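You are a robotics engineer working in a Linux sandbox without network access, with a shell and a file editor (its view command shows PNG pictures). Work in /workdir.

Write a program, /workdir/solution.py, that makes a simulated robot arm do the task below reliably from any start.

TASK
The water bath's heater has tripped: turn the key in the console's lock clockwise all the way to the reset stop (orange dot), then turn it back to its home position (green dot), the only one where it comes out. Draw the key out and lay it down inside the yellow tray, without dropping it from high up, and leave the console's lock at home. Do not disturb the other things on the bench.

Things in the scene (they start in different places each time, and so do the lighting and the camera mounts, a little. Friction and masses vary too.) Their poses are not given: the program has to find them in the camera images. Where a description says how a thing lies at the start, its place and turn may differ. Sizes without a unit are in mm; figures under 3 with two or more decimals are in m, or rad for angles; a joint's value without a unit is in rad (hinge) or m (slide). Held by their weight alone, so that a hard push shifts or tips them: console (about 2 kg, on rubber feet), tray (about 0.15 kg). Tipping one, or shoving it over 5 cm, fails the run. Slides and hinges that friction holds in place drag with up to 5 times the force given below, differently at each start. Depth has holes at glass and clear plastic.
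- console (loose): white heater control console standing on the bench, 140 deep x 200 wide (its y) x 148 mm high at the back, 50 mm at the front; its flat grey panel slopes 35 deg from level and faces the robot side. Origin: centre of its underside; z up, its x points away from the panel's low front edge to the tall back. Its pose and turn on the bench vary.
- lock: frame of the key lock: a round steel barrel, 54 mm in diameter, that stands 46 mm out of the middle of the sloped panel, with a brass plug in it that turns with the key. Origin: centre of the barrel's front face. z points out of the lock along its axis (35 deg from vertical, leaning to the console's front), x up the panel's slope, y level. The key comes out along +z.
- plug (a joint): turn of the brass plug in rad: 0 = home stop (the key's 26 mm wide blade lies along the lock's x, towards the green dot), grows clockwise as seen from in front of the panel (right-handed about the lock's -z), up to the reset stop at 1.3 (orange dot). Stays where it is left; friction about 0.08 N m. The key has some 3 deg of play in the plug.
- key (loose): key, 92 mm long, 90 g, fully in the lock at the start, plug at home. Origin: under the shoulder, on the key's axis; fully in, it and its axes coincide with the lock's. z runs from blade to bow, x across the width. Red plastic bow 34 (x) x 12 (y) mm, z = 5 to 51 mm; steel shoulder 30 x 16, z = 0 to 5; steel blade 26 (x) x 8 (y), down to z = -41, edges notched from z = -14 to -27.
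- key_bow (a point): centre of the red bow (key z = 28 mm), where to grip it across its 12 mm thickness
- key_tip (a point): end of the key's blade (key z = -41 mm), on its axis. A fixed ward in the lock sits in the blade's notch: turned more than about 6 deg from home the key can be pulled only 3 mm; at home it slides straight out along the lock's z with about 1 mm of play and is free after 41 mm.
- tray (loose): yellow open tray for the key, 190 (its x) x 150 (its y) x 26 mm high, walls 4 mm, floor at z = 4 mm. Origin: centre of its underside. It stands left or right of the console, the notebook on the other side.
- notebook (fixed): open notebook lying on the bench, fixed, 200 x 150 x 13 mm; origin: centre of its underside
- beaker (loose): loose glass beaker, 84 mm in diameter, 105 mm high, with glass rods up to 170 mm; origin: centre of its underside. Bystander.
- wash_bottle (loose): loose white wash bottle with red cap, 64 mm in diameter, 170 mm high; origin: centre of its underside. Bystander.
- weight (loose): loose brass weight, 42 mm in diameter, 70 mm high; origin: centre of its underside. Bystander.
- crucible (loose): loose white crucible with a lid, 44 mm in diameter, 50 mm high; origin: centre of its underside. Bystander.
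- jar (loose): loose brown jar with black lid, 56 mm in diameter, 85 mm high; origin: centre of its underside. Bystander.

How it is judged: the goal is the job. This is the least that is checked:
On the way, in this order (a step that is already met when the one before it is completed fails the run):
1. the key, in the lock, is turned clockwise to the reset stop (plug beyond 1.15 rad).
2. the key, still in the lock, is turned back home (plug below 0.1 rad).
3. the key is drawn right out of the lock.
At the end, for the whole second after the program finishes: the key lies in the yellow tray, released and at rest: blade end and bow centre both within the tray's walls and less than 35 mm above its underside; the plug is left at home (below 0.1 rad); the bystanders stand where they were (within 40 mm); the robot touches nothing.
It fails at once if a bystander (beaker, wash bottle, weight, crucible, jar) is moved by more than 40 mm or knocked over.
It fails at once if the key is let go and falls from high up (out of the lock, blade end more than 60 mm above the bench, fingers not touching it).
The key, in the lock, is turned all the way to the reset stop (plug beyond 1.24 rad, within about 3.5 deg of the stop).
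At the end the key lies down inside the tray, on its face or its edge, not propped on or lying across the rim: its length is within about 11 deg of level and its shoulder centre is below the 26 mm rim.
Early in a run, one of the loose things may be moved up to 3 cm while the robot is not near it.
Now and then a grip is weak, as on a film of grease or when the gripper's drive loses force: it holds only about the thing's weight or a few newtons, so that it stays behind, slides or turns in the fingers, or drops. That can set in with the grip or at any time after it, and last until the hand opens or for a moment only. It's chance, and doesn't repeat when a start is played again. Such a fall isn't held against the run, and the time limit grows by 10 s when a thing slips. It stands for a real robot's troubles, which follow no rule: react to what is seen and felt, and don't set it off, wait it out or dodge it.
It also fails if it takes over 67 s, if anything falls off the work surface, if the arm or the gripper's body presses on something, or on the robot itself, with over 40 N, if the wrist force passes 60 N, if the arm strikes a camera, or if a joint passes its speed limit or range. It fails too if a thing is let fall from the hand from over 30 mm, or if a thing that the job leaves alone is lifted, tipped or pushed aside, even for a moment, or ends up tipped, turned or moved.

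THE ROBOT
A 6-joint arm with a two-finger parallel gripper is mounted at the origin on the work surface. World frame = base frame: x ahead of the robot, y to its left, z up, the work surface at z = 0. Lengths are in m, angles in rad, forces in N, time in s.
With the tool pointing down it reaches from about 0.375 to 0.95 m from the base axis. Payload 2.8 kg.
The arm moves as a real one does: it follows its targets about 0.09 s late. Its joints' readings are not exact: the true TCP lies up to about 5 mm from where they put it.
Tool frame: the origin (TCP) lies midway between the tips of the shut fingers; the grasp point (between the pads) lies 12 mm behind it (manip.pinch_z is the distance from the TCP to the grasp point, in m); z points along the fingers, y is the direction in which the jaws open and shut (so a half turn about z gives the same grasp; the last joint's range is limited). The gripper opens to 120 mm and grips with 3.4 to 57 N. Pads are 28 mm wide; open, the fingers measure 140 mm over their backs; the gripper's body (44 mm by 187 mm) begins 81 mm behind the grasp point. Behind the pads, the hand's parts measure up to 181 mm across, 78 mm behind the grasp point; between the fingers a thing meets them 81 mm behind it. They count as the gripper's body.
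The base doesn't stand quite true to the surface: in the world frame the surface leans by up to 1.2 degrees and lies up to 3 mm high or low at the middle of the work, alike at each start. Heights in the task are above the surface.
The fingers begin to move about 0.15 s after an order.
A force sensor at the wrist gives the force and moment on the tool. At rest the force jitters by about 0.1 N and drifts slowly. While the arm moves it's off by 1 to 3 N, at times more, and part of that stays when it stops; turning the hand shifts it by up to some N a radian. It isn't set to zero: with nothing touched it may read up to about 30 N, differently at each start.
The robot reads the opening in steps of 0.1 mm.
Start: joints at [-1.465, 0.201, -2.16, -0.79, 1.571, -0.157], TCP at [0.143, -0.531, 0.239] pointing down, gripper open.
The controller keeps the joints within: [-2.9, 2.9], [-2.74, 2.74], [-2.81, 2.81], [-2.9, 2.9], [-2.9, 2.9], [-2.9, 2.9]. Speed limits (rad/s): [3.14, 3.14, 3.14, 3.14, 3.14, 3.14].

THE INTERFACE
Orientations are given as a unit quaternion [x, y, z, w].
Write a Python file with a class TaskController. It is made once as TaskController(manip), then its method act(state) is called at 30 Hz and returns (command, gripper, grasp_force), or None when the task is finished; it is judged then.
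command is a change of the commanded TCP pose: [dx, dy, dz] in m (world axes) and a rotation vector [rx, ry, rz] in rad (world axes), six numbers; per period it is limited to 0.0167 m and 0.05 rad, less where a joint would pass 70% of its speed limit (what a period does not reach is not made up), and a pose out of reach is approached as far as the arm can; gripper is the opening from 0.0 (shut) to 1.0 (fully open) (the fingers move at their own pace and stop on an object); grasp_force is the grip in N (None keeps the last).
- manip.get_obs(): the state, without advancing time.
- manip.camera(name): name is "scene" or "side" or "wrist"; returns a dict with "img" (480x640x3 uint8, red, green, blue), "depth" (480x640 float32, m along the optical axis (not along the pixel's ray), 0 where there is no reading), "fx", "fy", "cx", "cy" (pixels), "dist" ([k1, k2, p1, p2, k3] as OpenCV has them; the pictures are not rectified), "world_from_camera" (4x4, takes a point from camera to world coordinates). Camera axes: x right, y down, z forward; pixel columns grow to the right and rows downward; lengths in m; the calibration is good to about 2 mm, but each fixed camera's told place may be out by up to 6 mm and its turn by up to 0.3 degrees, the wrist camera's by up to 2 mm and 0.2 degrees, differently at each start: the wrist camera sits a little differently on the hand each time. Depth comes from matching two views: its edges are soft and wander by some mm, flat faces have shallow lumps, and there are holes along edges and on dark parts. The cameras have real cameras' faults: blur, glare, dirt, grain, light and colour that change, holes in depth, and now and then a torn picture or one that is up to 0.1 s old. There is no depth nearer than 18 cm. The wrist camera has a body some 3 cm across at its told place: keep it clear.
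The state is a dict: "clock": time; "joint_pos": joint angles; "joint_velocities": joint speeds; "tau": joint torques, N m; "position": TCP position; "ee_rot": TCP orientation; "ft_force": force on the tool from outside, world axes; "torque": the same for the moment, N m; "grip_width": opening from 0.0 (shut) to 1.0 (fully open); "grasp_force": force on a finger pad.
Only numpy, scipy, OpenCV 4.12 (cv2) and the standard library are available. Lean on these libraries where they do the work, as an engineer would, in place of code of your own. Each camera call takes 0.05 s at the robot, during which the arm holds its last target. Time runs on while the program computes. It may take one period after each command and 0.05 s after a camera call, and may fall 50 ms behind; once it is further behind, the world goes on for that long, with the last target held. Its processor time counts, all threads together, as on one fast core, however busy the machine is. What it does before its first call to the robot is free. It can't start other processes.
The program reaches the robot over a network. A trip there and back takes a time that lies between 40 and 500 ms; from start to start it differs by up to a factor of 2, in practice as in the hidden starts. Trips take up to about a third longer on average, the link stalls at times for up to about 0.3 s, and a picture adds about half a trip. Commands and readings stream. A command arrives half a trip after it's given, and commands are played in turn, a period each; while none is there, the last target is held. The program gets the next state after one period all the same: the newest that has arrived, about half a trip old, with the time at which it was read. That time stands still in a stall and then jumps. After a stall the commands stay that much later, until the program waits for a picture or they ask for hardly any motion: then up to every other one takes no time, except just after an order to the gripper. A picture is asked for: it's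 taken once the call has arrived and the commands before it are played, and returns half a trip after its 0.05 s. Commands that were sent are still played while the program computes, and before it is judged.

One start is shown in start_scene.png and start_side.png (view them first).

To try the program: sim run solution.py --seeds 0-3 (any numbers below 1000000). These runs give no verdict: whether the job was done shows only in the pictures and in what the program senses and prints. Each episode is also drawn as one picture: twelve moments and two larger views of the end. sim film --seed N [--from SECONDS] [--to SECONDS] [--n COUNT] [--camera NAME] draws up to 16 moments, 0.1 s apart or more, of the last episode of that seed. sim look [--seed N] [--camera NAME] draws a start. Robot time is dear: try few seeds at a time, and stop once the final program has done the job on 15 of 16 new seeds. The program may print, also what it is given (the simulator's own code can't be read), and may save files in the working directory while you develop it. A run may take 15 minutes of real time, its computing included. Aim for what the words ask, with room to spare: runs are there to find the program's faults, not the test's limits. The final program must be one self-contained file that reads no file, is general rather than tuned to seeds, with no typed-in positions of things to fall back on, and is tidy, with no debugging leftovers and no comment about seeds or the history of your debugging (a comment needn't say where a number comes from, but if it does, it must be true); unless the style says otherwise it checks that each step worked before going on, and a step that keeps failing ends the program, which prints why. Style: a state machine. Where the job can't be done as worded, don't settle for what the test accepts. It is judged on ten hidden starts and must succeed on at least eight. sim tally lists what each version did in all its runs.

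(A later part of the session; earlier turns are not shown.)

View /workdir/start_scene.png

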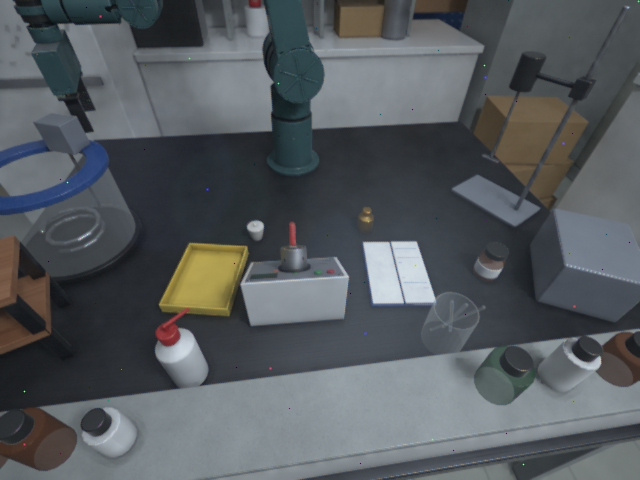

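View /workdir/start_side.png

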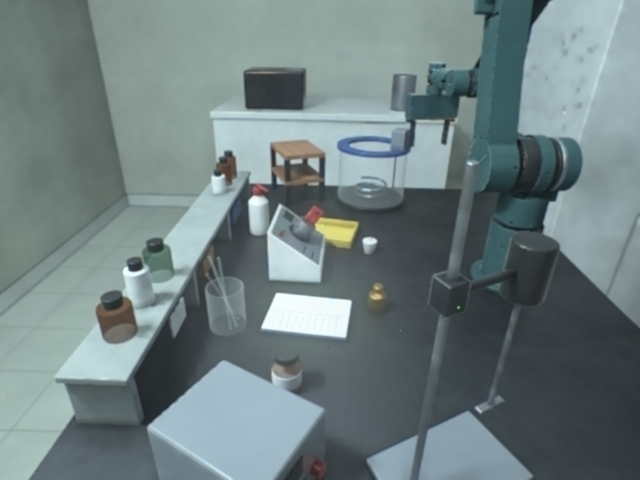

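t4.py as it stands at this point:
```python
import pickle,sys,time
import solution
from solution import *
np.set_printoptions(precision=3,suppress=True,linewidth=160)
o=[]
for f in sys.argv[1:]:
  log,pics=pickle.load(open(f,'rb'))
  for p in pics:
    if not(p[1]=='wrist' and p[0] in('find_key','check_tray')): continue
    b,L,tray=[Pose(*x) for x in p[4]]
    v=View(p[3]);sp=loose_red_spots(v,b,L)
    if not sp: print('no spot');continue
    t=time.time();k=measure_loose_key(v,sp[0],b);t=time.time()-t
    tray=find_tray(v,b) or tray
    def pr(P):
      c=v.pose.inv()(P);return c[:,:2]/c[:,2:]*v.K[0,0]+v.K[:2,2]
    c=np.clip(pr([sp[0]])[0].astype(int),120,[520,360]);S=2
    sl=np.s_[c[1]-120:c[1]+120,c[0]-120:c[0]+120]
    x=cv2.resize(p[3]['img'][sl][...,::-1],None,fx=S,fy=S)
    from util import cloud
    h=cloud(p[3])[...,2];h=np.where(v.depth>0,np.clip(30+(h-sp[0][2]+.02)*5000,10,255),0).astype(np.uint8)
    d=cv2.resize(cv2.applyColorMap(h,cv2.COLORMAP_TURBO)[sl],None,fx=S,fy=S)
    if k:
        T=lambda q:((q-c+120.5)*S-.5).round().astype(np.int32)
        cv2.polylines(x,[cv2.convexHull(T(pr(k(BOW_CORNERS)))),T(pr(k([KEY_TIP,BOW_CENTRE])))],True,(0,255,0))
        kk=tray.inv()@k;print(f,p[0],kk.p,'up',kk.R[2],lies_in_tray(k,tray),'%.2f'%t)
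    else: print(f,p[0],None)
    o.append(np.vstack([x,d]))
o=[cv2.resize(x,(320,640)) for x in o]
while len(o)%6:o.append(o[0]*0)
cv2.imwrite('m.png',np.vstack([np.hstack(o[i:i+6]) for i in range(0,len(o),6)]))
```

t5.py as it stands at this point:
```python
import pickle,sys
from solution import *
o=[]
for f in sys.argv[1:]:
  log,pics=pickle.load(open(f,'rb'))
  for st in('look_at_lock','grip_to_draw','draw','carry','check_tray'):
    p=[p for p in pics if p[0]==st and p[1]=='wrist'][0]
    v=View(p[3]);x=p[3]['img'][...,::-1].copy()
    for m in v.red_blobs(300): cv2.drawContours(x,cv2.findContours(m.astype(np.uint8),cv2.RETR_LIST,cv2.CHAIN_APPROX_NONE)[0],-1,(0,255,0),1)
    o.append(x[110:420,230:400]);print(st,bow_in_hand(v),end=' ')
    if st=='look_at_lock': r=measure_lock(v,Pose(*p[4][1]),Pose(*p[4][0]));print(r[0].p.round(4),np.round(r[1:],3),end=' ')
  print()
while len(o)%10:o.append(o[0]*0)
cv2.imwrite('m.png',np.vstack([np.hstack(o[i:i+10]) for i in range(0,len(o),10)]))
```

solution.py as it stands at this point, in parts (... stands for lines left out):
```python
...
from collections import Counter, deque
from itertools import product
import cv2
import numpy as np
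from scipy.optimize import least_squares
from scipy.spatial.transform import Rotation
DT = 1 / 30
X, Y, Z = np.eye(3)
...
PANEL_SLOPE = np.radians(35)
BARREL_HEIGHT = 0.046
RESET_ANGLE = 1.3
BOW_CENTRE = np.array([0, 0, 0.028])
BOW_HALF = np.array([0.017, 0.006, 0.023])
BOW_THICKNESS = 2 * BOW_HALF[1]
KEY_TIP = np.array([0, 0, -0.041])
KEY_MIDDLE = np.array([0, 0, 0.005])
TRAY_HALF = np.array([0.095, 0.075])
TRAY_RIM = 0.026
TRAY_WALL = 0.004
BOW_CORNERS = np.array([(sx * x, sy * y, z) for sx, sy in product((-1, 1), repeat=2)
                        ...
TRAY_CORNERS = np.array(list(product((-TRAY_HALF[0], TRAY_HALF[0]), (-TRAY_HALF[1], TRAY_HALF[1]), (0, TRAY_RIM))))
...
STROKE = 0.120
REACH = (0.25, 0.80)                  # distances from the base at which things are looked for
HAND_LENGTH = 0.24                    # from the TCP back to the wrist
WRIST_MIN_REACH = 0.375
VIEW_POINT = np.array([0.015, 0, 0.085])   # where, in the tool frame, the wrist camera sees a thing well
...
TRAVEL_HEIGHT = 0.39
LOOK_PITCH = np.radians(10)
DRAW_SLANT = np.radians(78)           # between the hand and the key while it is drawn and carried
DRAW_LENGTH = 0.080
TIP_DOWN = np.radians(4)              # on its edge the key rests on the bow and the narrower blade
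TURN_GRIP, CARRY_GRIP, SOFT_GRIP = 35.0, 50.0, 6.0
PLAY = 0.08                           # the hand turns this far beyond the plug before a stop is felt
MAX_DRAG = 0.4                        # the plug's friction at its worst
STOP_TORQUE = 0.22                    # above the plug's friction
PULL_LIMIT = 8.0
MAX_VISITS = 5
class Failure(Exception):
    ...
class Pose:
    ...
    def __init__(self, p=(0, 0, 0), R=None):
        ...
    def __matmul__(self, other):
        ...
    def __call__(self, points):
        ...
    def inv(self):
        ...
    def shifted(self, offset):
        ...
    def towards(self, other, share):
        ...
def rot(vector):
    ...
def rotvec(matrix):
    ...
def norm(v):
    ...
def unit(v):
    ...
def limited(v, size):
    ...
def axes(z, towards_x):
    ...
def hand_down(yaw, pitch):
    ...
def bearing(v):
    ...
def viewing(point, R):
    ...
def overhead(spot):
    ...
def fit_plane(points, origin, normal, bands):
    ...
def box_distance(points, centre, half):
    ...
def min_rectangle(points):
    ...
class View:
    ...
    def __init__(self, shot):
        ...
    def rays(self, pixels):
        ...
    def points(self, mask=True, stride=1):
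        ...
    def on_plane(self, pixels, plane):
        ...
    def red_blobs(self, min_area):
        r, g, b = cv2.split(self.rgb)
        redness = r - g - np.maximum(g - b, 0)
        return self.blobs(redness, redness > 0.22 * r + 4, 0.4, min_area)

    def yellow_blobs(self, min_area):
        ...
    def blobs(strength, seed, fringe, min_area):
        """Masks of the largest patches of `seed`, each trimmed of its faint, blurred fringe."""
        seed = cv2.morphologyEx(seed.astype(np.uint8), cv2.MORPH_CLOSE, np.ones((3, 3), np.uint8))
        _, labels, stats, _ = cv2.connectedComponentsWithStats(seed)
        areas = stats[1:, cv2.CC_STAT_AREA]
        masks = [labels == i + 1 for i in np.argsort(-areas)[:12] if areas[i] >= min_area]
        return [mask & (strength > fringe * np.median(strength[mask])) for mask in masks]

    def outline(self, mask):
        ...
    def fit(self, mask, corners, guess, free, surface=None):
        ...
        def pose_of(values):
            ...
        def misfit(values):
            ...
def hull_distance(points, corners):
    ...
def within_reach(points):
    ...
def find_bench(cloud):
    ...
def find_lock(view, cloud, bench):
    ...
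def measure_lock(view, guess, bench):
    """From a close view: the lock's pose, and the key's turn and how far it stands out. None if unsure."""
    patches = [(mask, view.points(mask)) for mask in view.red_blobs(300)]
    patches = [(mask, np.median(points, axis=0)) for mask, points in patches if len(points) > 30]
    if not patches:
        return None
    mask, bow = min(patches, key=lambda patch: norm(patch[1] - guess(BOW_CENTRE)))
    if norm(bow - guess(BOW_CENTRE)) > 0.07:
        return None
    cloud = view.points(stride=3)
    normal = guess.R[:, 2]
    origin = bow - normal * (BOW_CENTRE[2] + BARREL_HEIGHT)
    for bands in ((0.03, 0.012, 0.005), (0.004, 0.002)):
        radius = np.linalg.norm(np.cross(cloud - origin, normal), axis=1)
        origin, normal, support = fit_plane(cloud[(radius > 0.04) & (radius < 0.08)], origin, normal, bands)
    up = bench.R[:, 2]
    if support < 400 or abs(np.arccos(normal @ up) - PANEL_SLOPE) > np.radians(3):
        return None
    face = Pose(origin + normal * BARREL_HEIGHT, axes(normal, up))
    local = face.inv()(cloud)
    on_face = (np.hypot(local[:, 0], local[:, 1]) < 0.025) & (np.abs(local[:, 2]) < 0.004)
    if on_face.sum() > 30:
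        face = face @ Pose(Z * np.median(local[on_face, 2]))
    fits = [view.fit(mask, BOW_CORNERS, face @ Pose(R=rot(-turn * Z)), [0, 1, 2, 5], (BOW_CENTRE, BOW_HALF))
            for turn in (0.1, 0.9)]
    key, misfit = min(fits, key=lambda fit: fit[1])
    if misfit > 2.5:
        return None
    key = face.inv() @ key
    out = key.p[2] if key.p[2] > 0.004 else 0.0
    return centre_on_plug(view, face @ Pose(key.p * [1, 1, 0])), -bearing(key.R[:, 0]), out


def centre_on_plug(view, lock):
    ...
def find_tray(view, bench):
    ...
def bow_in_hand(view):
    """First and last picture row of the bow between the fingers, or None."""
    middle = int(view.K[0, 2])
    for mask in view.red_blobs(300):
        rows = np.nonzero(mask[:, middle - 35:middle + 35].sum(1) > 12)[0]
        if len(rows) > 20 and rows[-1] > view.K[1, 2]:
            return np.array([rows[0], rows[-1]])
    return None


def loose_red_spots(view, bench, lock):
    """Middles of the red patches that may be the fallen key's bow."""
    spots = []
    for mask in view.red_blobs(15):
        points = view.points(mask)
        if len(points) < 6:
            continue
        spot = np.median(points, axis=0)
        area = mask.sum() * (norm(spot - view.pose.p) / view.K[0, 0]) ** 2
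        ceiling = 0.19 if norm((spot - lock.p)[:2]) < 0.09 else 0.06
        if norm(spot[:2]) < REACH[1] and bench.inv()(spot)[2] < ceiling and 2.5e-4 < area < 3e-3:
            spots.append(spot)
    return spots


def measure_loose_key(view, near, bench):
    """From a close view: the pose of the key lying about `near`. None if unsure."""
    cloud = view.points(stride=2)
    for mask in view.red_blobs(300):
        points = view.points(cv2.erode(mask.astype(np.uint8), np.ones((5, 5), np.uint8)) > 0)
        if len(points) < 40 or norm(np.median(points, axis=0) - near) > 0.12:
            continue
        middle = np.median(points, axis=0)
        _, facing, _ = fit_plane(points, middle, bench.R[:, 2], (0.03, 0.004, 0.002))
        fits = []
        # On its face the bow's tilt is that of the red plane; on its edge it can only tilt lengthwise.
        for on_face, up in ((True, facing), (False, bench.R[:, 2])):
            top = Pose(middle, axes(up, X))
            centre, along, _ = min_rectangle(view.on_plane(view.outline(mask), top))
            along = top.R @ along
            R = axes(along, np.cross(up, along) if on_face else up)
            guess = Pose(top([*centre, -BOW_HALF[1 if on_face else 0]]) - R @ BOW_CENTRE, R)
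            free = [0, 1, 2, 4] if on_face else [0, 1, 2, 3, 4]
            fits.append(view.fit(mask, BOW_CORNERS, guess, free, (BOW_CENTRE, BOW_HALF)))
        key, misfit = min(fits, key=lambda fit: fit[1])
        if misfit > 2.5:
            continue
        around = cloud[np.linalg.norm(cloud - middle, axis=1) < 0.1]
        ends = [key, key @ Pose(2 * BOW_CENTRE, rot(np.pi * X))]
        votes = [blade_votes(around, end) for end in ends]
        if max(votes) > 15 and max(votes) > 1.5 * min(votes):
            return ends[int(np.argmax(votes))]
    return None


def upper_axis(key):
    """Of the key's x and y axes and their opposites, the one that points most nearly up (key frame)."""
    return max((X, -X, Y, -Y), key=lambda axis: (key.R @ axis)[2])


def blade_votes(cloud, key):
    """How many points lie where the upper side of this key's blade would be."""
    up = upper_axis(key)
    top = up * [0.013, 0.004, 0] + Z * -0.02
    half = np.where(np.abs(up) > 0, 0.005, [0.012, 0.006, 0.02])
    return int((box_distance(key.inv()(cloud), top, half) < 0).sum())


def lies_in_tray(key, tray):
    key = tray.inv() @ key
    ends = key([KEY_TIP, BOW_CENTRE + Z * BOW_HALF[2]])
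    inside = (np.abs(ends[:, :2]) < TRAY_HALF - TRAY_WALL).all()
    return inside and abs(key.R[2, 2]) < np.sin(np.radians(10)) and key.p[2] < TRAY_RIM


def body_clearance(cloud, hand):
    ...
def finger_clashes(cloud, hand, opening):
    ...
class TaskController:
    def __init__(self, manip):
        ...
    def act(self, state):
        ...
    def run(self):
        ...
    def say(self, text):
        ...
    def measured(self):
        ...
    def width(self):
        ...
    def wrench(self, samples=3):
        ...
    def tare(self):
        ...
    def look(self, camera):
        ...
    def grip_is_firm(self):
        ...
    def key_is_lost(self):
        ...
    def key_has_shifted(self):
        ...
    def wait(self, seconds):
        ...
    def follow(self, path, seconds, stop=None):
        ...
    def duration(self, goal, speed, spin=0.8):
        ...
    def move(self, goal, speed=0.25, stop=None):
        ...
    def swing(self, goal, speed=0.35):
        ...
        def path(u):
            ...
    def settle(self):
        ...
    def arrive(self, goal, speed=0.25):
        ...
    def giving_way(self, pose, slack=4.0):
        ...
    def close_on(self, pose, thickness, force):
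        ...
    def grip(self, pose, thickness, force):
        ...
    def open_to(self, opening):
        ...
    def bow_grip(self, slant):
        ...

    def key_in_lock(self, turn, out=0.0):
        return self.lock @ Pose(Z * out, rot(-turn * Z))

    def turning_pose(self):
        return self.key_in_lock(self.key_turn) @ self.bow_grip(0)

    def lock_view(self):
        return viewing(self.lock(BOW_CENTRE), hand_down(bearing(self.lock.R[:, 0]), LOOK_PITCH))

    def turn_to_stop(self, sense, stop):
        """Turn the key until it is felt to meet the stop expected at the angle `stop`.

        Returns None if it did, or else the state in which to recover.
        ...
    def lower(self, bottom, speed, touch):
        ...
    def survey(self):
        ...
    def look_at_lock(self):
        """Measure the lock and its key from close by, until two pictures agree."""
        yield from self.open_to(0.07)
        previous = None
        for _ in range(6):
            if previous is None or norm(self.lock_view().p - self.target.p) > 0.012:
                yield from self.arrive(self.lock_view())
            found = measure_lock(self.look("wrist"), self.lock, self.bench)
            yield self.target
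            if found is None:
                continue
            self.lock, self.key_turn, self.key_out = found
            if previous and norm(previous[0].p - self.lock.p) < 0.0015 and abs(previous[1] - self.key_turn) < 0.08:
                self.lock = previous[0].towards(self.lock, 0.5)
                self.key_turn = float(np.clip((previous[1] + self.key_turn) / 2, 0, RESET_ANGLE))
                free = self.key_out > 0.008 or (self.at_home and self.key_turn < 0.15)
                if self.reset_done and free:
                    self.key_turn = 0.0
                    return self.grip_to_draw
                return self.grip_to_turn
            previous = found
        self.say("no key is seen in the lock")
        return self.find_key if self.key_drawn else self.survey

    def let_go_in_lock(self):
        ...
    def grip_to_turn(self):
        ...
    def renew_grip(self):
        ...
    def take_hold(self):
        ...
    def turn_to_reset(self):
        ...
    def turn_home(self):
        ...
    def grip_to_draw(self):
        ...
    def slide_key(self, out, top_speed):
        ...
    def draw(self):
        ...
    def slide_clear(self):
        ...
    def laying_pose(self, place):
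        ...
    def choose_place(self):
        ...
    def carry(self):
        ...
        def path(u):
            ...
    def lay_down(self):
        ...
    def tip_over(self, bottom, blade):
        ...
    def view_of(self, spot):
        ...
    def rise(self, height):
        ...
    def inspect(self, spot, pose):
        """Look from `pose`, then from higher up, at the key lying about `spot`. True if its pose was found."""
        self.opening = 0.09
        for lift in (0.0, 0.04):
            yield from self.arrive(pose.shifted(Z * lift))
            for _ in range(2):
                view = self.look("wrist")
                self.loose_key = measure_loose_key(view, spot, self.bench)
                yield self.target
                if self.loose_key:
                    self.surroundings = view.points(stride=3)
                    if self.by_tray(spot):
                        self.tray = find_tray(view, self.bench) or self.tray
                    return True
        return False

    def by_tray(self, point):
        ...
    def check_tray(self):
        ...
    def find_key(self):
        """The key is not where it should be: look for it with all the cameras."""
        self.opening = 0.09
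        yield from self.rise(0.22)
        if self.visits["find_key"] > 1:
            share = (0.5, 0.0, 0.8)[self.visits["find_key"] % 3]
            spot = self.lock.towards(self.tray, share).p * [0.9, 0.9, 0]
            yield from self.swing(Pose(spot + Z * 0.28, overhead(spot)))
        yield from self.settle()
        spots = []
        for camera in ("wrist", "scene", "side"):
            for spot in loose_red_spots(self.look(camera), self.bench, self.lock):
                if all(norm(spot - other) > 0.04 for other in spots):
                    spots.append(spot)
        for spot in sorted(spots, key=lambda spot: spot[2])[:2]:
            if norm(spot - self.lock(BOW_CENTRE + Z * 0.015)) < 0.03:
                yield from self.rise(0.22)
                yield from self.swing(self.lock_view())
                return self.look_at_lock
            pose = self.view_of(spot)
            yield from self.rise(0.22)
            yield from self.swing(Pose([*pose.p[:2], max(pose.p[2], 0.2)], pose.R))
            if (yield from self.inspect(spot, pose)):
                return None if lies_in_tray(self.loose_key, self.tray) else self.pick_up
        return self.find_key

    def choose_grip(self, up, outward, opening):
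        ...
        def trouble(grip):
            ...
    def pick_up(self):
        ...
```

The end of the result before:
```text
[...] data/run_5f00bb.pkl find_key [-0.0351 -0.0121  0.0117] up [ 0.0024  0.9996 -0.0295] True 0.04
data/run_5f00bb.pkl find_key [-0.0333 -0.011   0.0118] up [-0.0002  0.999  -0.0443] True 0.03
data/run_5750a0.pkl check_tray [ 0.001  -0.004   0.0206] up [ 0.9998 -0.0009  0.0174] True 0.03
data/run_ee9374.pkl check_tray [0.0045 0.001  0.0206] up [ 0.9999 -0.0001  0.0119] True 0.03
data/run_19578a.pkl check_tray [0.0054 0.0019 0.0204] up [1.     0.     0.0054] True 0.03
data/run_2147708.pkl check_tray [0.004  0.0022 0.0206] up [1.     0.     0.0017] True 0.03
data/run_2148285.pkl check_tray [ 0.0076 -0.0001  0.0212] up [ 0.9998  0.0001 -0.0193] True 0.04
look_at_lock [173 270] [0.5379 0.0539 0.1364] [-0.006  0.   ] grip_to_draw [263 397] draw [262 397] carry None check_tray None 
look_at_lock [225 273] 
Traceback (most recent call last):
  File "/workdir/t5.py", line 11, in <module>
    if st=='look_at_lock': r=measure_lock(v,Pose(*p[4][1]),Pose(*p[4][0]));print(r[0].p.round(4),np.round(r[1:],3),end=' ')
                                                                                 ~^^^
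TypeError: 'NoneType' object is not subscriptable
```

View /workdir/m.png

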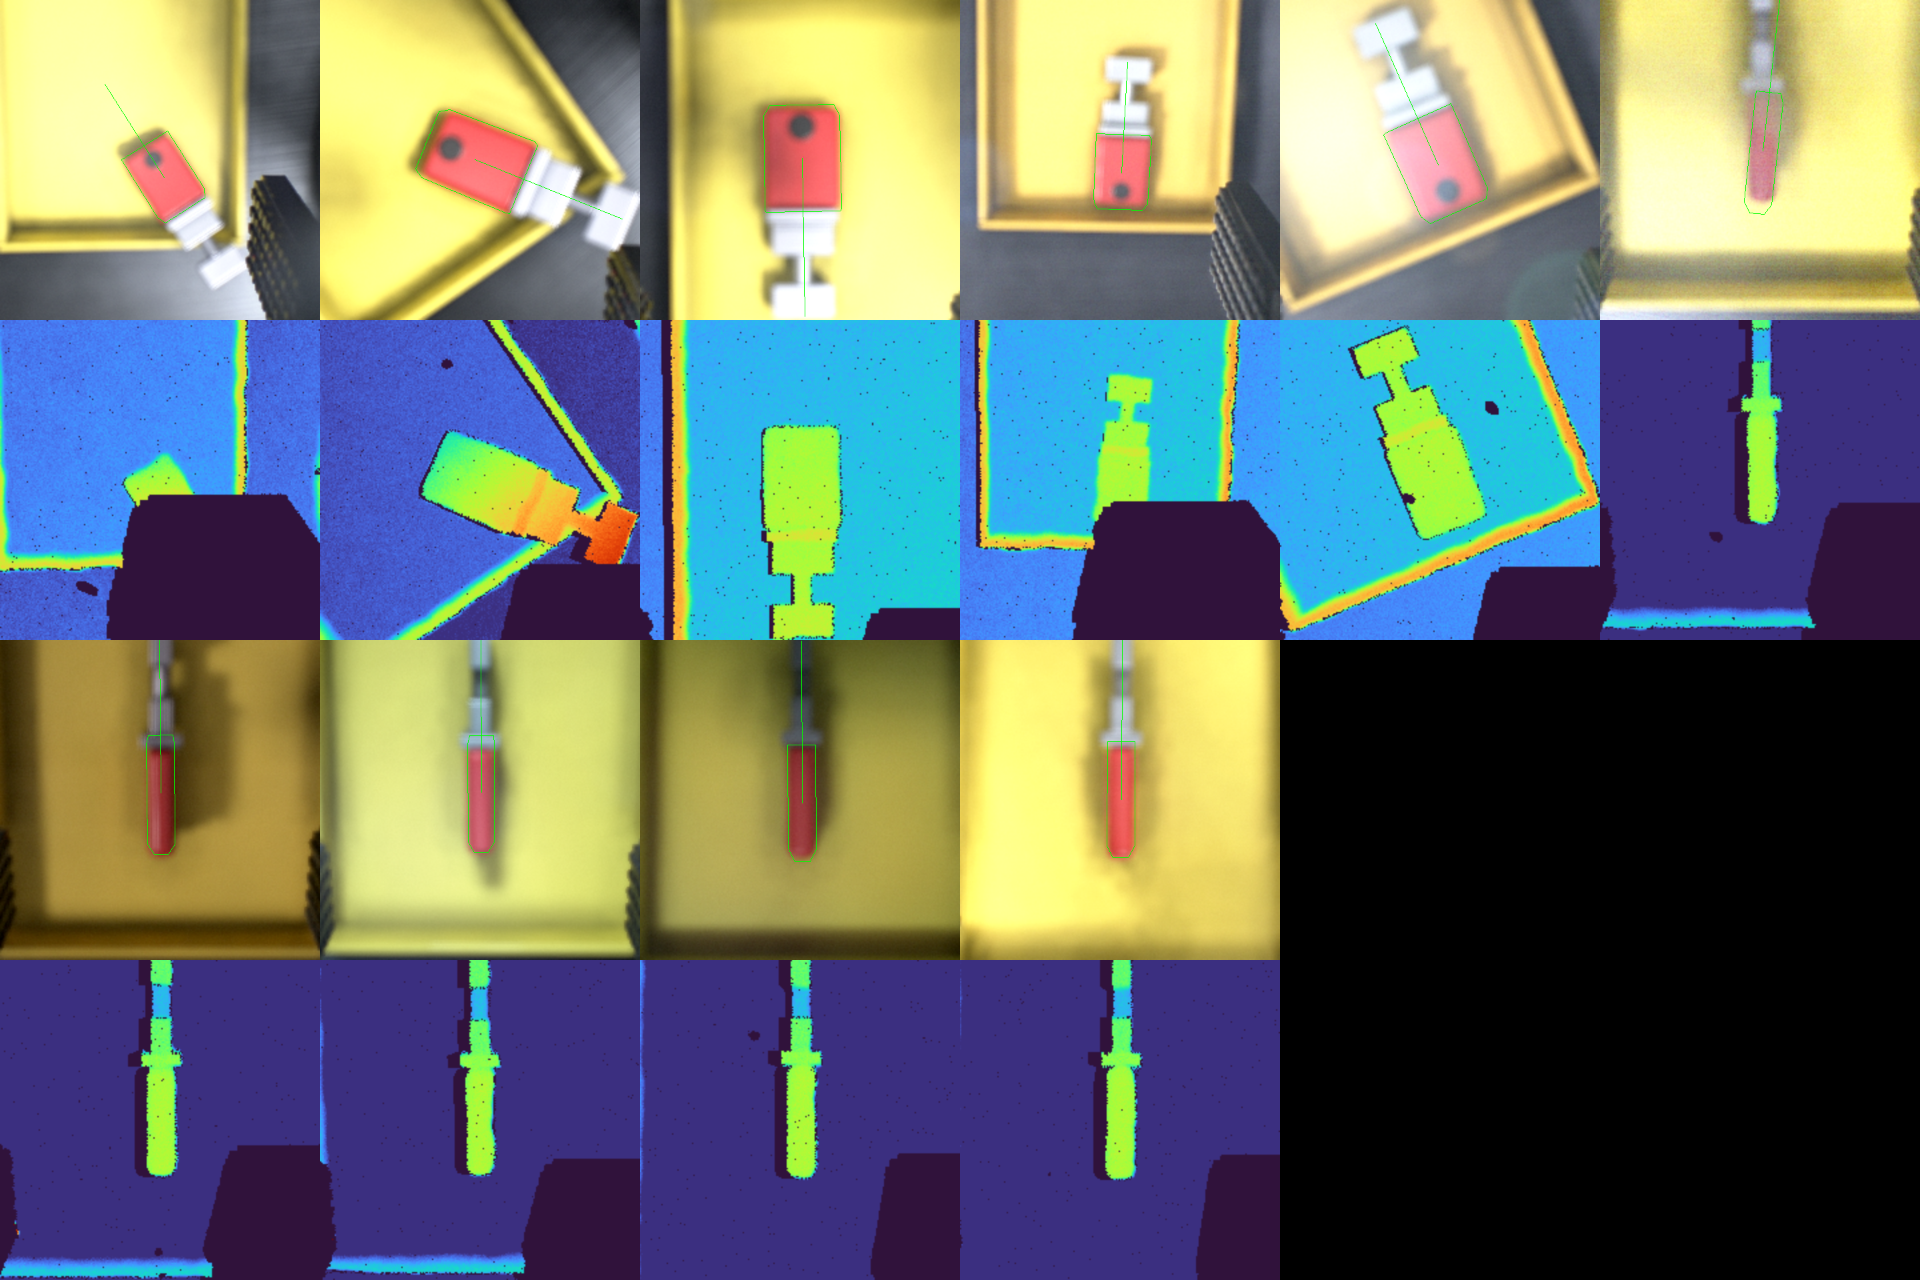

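```bash
cd /workdir; sed -i "s/print(r\[0\].p.round(4),np.round(r\[1:\],3),end=' ')/print(r and (r[0].p.round(4),np.round(r[1:],3)),end=' ')/" t5.py; python3 t5.py data/run_90bd05.pkl data/run_5750a0.pkl data/run_ee9374.pkl data/run_19578a.pkl data/run_2147708.pkl data/run_2148285.pkl; python3 - <<'E'
import pickle
from solution import *
log,pics=pickle.load(open('data/run_5750a0.pkl','rb'))
v=View(pics[2][3]);print(v.rgb[170:280:7,319].round().tolist())
E
```

View /workdir/m.png

```text
look_at_lock [173 270] (array([0.5379, 0.0539, 0.1364]), array([-0.006,  0.   ])) grip_to_draw [263 397] draw [262 397] carry None check_tray None 
look_at_lock [225 273] None grip_to_draw [258 389] draw [258 389] carry [259 391] check_tray [231 281] 
look_at_lock [167 261] (array([0.5784, 0.0394, 0.134 ]), array([-0.02,  0.  ])) grip_to_draw [256 390] draw [257 390] carry [257 392] check_tray [208 285] 
look_at_lock [165 259] (array([0.5625, 0.0524, 0.1357]), array([-0.007,  0.   ])) grip_to_draw [266 394] draw [262 394] carry [261 395] check_tray [203 278] 
look_at_lock [178 272] (array([0.5526, 0.0486, 0.1367]), array([0.001, 0.   ])) grip_to_draw [251 393] draw [251 393] carry [250 392] check_tray [207 286] 
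look_at_lock [172 261] (array([0.5889, 0.0077, 0.1337]), array([-0.018,  0.   ])) grip_to_draw [248 386] draw [247 385] carry [246 385] check_tray [201 281] 
[[81.0, 73.0, 51.0], [121.0, 95.0, 74.0], [149.0, 73.0, 69.0], [163.0, 88.0, 86.0], [166.0, 110.0, 114.0], [167.0, 128.0, 130.0], [172.0, 134.0, 138.0], [170.0, 131.0, 141.0], [174.0, 124.0, 140.0], [205.0, 121.0, 130.0], [198.0, 93.0, 96.0], [196.0, 80.0, 81.0], [201.0, 71.0, 70.0], [203.0, 73.0, 73.0], [205.0, 69.0, 76.0], [131.0, 103.0, 112.0]]
```

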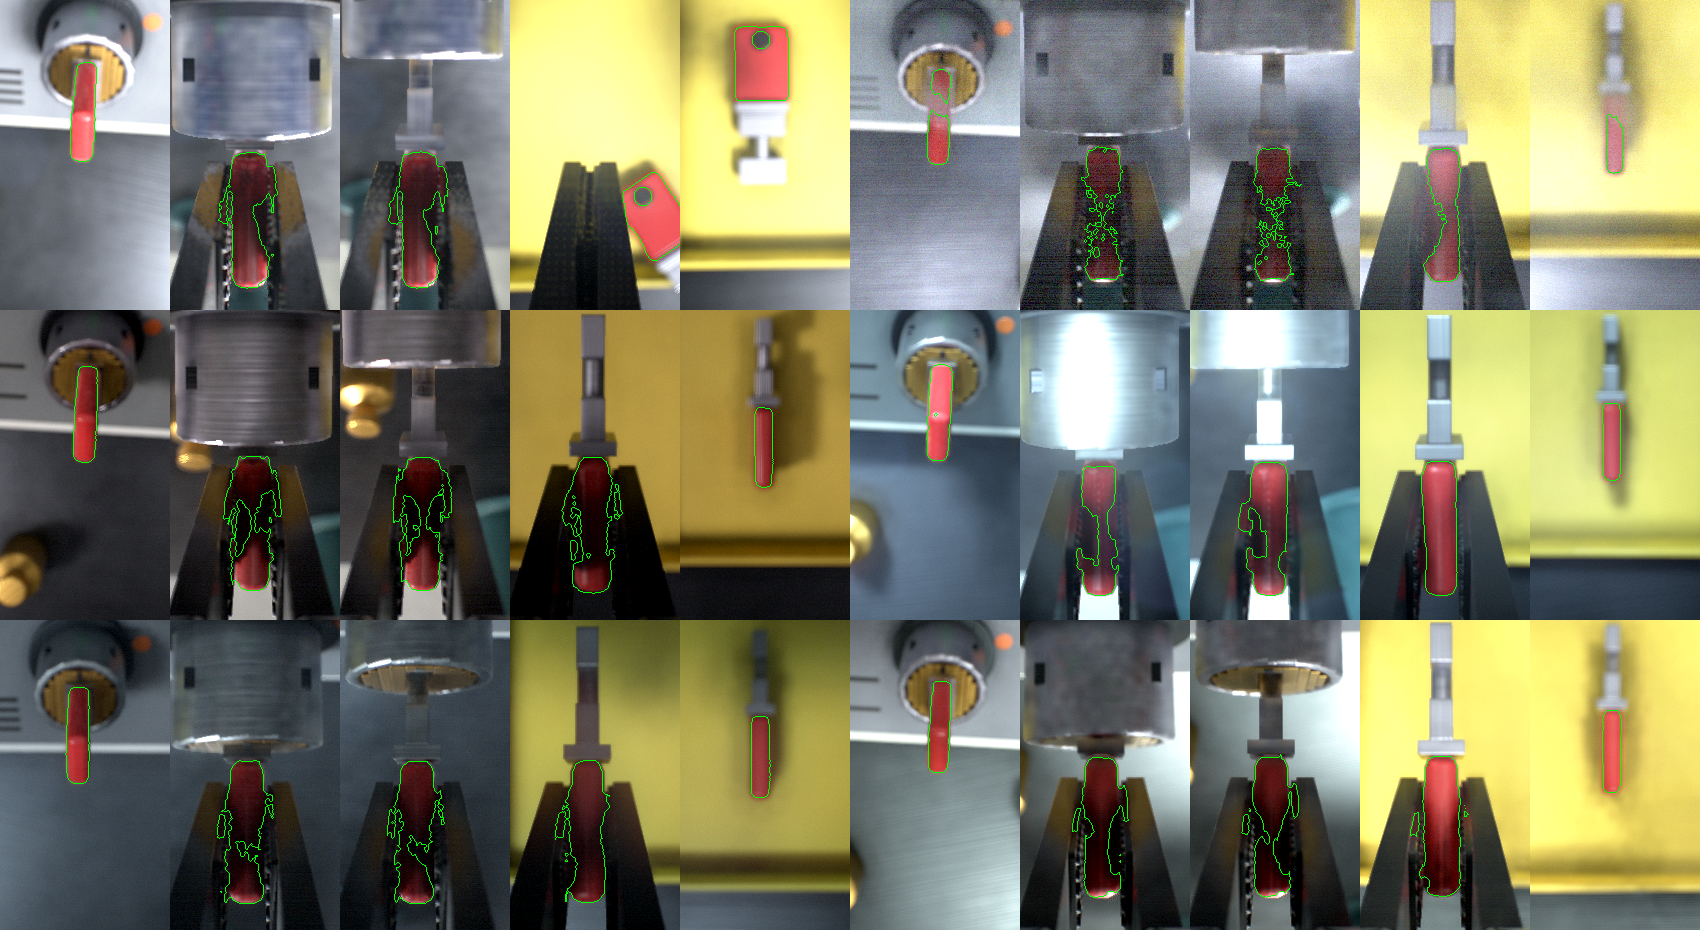

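```bash
cd /workdir; python3 - <<'E'
s=open('solution.py').read()
def rep(a,b):
    global s
    assert s.count(a)==1,a
    s=s.replace(a,b)
def between(a,b,new):
    global s
    i=s.index(a);j=s.index(b,i) if b else len(s)
    s=s[:i]+new+s[j:]
rep('''        return self.blobs(redness, redness > 0.22 * r + 4, 0.4, min_area)
''','''        # Glare pales parts of a red thing, so pale red counts where it has a strong red core.
        masks = self.blobs(redness, redness > 0.14 * r + 5, 0.35, min_area)
        return [mask for mask in masks if (redness[mask] > 0.24 * r[mask] + 4).sum() > mask.sum() / 6]

    def bows(self, near, radius):
        """Mask and middle of each red thing within `radius` of `near`, nearest first; split patches are joined."""
        found = []
        for mask in self.red_blobs(120):
            points = self.points(mask)
            if len(points) < 20:
                continue
            middle = np.median(points, axis=0)
            whole = next((bow for bow in found if norm(bow[1] - middle) < 0.04), None)
            if whole:
                whole[0] |= mask
                whole[1] = np.median(self.points(whole[0]), axis=0)
            elif norm(middle - near) < radius:
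                found.append([mask, middle])
        return sorted((bow for bow in found if bow[0].sum() > 400), key=lambda bow: norm(bow[1] - near))
''')
rep("np.argsort(-areas)[:12]","np.argsort(-areas)[:16]")
between("    patches = [(mask, view.points","    cloud = view.points(stride=3)",'''    bows = view.bows(guess(BOW_CENTRE), 0.07)
    if not bows:
        return None
    mask, bow = bows[0]
''')
rep('''    if misfit > 2.5:
        return None
    key = face''','''    if misfit > 3:
        return None
    key = face''')
between("    middle = int(view.K[0, 2])","def loose_red_spots",'''    column, row = view.K[:2, 2].astype(int)
    counts = sum((mask[:, column - 35:column + 35].sum(1) for mask in view.red_blobs(200)), np.zeros(len(view.rgb)))
    rows = np.nonzero(counts > 14)[0]
    rows = rows[rows > row - 20]
    return rows[[0, -1]] if len(rows) > 20 else None


''')
between("    for mask in view.red_blobs(300):\n        points = view.points(cv2","        _, facing",'''    for mask, middle in view.bows(near, 0.12):
        points = view.points(cv2.erode(mask.astype(np.uint8), np.ones((5, 5), np.uint8)) > 0)
        if len(points) < 40:
            continue
''')
rep("        if misfit > 2.5:\n            continue","        if misfit > 3:\n            continue")
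between("def blade_votes","def lies_in_tray",'''def blade_votes(cloud, key):
    """How many more points lie where the upper side of this key's blade would be than lie beside it."""
    up = upper_axis(key)
    top = up * [0.013, 0.004, 0] + Z * -0.02
    half = np.where(np.abs(up) > 0, 0.005, [0.012, 0.006, 0.02])
    local = key.inv()(cloud)
    left, on, right = ((box_distance(local, top + side * np.cross(up, Z), half) < 0).sum() for side in (-0.03, 0, 0.03))
    return on - min(left, right)


''')
rep("if max(votes) > 15 and max(votes) > 1.5 * min(votes):","if max(votes) > 30 and max(votes) > 1.5 * min(votes):")
rep('''    def lock_view(self):
        return viewing(self.lock(BOW_CENTRE), hand_down(bearing(self.lock.R[:, 0]), LOOK_PITCH))''','''    def lock_view(self, pitch=LOOK_PITCH):
        return viewing(self.lock(BOW_CENTRE), hand_down(bearing(self.lock.R[:, 0]), pitch))''')
rep('''        for _ in range(6):
            if previous is None or norm(self.lock_view().p - self.target.p) > 0.012:
                yield from self.arrive(self.lock_view())
''','''        # A change of viewpoint gets round glare.
        for attempt, pitch in enumerate(LOOK_PITCH + np.array([0, 0, 0, -0.25, -0.25, 0.15, 0.15])):
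            if attempt == 0 or norm(self.lock_view(pitch).p - self.target.p) > 0.014:
                yield from self.arrive(self.lock_view(pitch))
''')
s=s.replace("self.opening = 0.09","self.opening = 0.11")
open('solution.py','w').write(s)
E
python3 t4.py data/run_90bd05.pkl data/run_5f00bb.pkl data/run_5750a0.pkl data/run_ee9374.pkl data/run_19578a.pkl data/run_2147708.pkl data/run_2148285.pkl;python3 t5.py data/run_90bd05.pkl data/run_5750a0.pkl data/run_ee9374.pkl data/run_19578a.pkl data/run_2147708.pkl data/run_2148285.pkl
cat > t6.py <<'E'
import pickle,sys,glob
from solution import *
np.set_printoptions(precision=3,suppress=True,linewidth=160)
for f in sys.argv[1:] or glob.glob('data/run_*.pkl'):
    log,pics=pickle.load(open(f,'rb'));vs=[View(p[3]) for p in pics[:2]];cl=[v.points(stride=2) for v in vs];b=find_bench(cl[0][::4]);c=np.vstack(cl)
    L=Pose(*pics[-1][4][1])
    print(f,[l and ((l.p-L.p).round(3).tolist(),round(np.degrees(bearing(l.R[:,0])-bearing(L.R[:,0])))) for l in [find_lock(v,c,b) for v in vs]],[find_tray(v,b) is not None for v in vs],[loose_red_spots(v,b,L) for v in vs])
E
python3 t6.py
```

View /workdir/m.png

```text
data/run_90bd05.pkl find_key [-0.0314 -0.0131  0.0103] up [ 0.1329 -0.9519  0.2762] False 0.06
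data/run_90bd05.pkl find_key [-0.0734 -0.0404  0.0249] up [ 0.139   0.9522 -0.272 ] False 0.06
data/run_90bd05.pkl check_tray [-0.0091  0.0202  0.0119] up [-0.0072 -0.9987 -0.0502] True 0.08
data/run_5f00bb.pkl find_key [-0.0349 -0.0123  0.0116] up [ 0.0055  0.9995 -0.0296] True 0.07
data/run_5f00bb.pkl find_key [-0.0336 -0.0127  0.0121] up [-0.0008  0.999  -0.0449] True 0.08
data/run_5750a0.pkl check_tray [ 0.0081 -0.0028  0.0201] up [ 0.9997 -0.0006  0.0228] True 0.06
data/run_ee9374.pkl check_tray [0.0041 0.0007 0.0201] up [0.9996 0.     0.0283] True 0.05
data/run_19578a.pkl check_tray [0.005  0.0021 0.0201] up [0.9998 0.     0.0184] True 0.05
data/run_2147708.pkl check_tray [0.0048 0.0019 0.0204] up [ 1.     -0.      0.0062] True 0.05
data/run_2148285.pkl check_tray [ 0.0067 -0.0001  0.0208] up [ 1.      0.     -0.0054] True 0.05
look_at_lock [198 270] (array([0.5379, 0.0539, 0.1364]), array([-0.002,  0.   ])) grip_to_draw [261 397] draw [262 397] carry None check_tray None 
look_at_lock [198 273] (array([ 0.5549, -0.0171,  0.1394]), array([-0.011,  0.   ])) grip_to_draw [257 389] draw [257 389] carry [258 391] check_tray [227 280] 
look_at_lock [198 261] (array([0.5784, 0.0394, 0.134 ]), array([-0.032,  0.   ])) grip_to_draw [256 390] draw [257 390] carry [256 392] check_tray [208 284] 
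look_at_lock [198 259] (array([0.5625, 0.0524, 0.1357]), array([-0.011,  0.   ])) grip_to_draw [264 395] draw [262 395] carry [261 394] check_tray [203 277] 
look_at_lock [198 272] (array([0.5526, 0.0486, 0.1367]), array([-0.006,  0.   ])) grip_to_draw [250 393] draw [250 393] carry [250 392] check_tray [207 285] 
look_at_lock [198 260] (array([0.5889, 0.0077, 0.1337]), array([-0.02,  0.  ])) grip_to_draw [247 386] draw [246 386] carry [245 385] check_tray [202 280] 
data/run_5750a0.pkl [([0.011, 0.002, 0.007], 2), ([0.002, 0.013, 0.002], 3)] [True, True] [[array([ 0.551, -0.014,  0.168])], [array([ 0.541, -0.003,  0.162])]]
data/run_5f00bb.pkl [([0.004, 0.005, 0.006], -1), ([-0.001, 0.009, 0.005], 0)] [True, True] [[array([ 0.572, -0.027,  0.165])], [array([ 0.577, -0.023,  0.149])]]
data/run_2147708.pkl [([0.011, -0.0, 0.003], 0), ([0.005, 0.005, 0.0], 1)] [True, True] [[array([0.549, 0.044, 0.162])], [array([0.544, 0.049, 0.158])]]
data/run_ee9374.pkl [([0.004, 0.001, 0.009], 4), ([-0.004, 0.006, 0.002], 5)] [True, True] [[array([0.569, 0.043, 0.163]), array([ 0.545, -0.549,  0.061]), array([-0.114, -0.254,  0.016]), array([-0.106, -0.399,  0.017]), array([-0.191, -0.35 ,  0.017])], [array([0.568, 0.047, 0.146])]]
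data/run_2148284.pkl [([0.006, 0.001, 0.009], 3), ([-0.002, 0.007, 0.003], 3)] [True, True] [[array([0.569, 0.043, 0.163]), array([ 0.545, -0.549,  0.061]), array([-0.114, -0.254,  0.016]), array([-0.106, -0.399,  0.017]), array([-0.191, -0.35 ,  0.017])], [array([0.568, 0.047, 0.146])]]
data/run_90bd05.pkl [([0.007, 0.001, -0.001], -1), ([0.004, 0.005, 0.004], 11)] [True, True] [[array([0.533, 0.054, 0.154])], [array([0.526, 0.053, 0.165])]]
data/run_2148285.pkl [([0.012, -0.003, 0.009], -5), ([-0.001, 0.008, 0.005], 0)] [True, True] [[array([0.581, 0.013, 0.172])], [array([0.578, 0.02 , 0.152])]]
data/run_19578a.pkl [([0.004, 0.002, 0.008], -1), ([0.004, 0.008, 0.007], -1)] [True, True] [[array([0.554, 0.058, 0.162])], [array([0.554, 0.064, 0.163])]]
```

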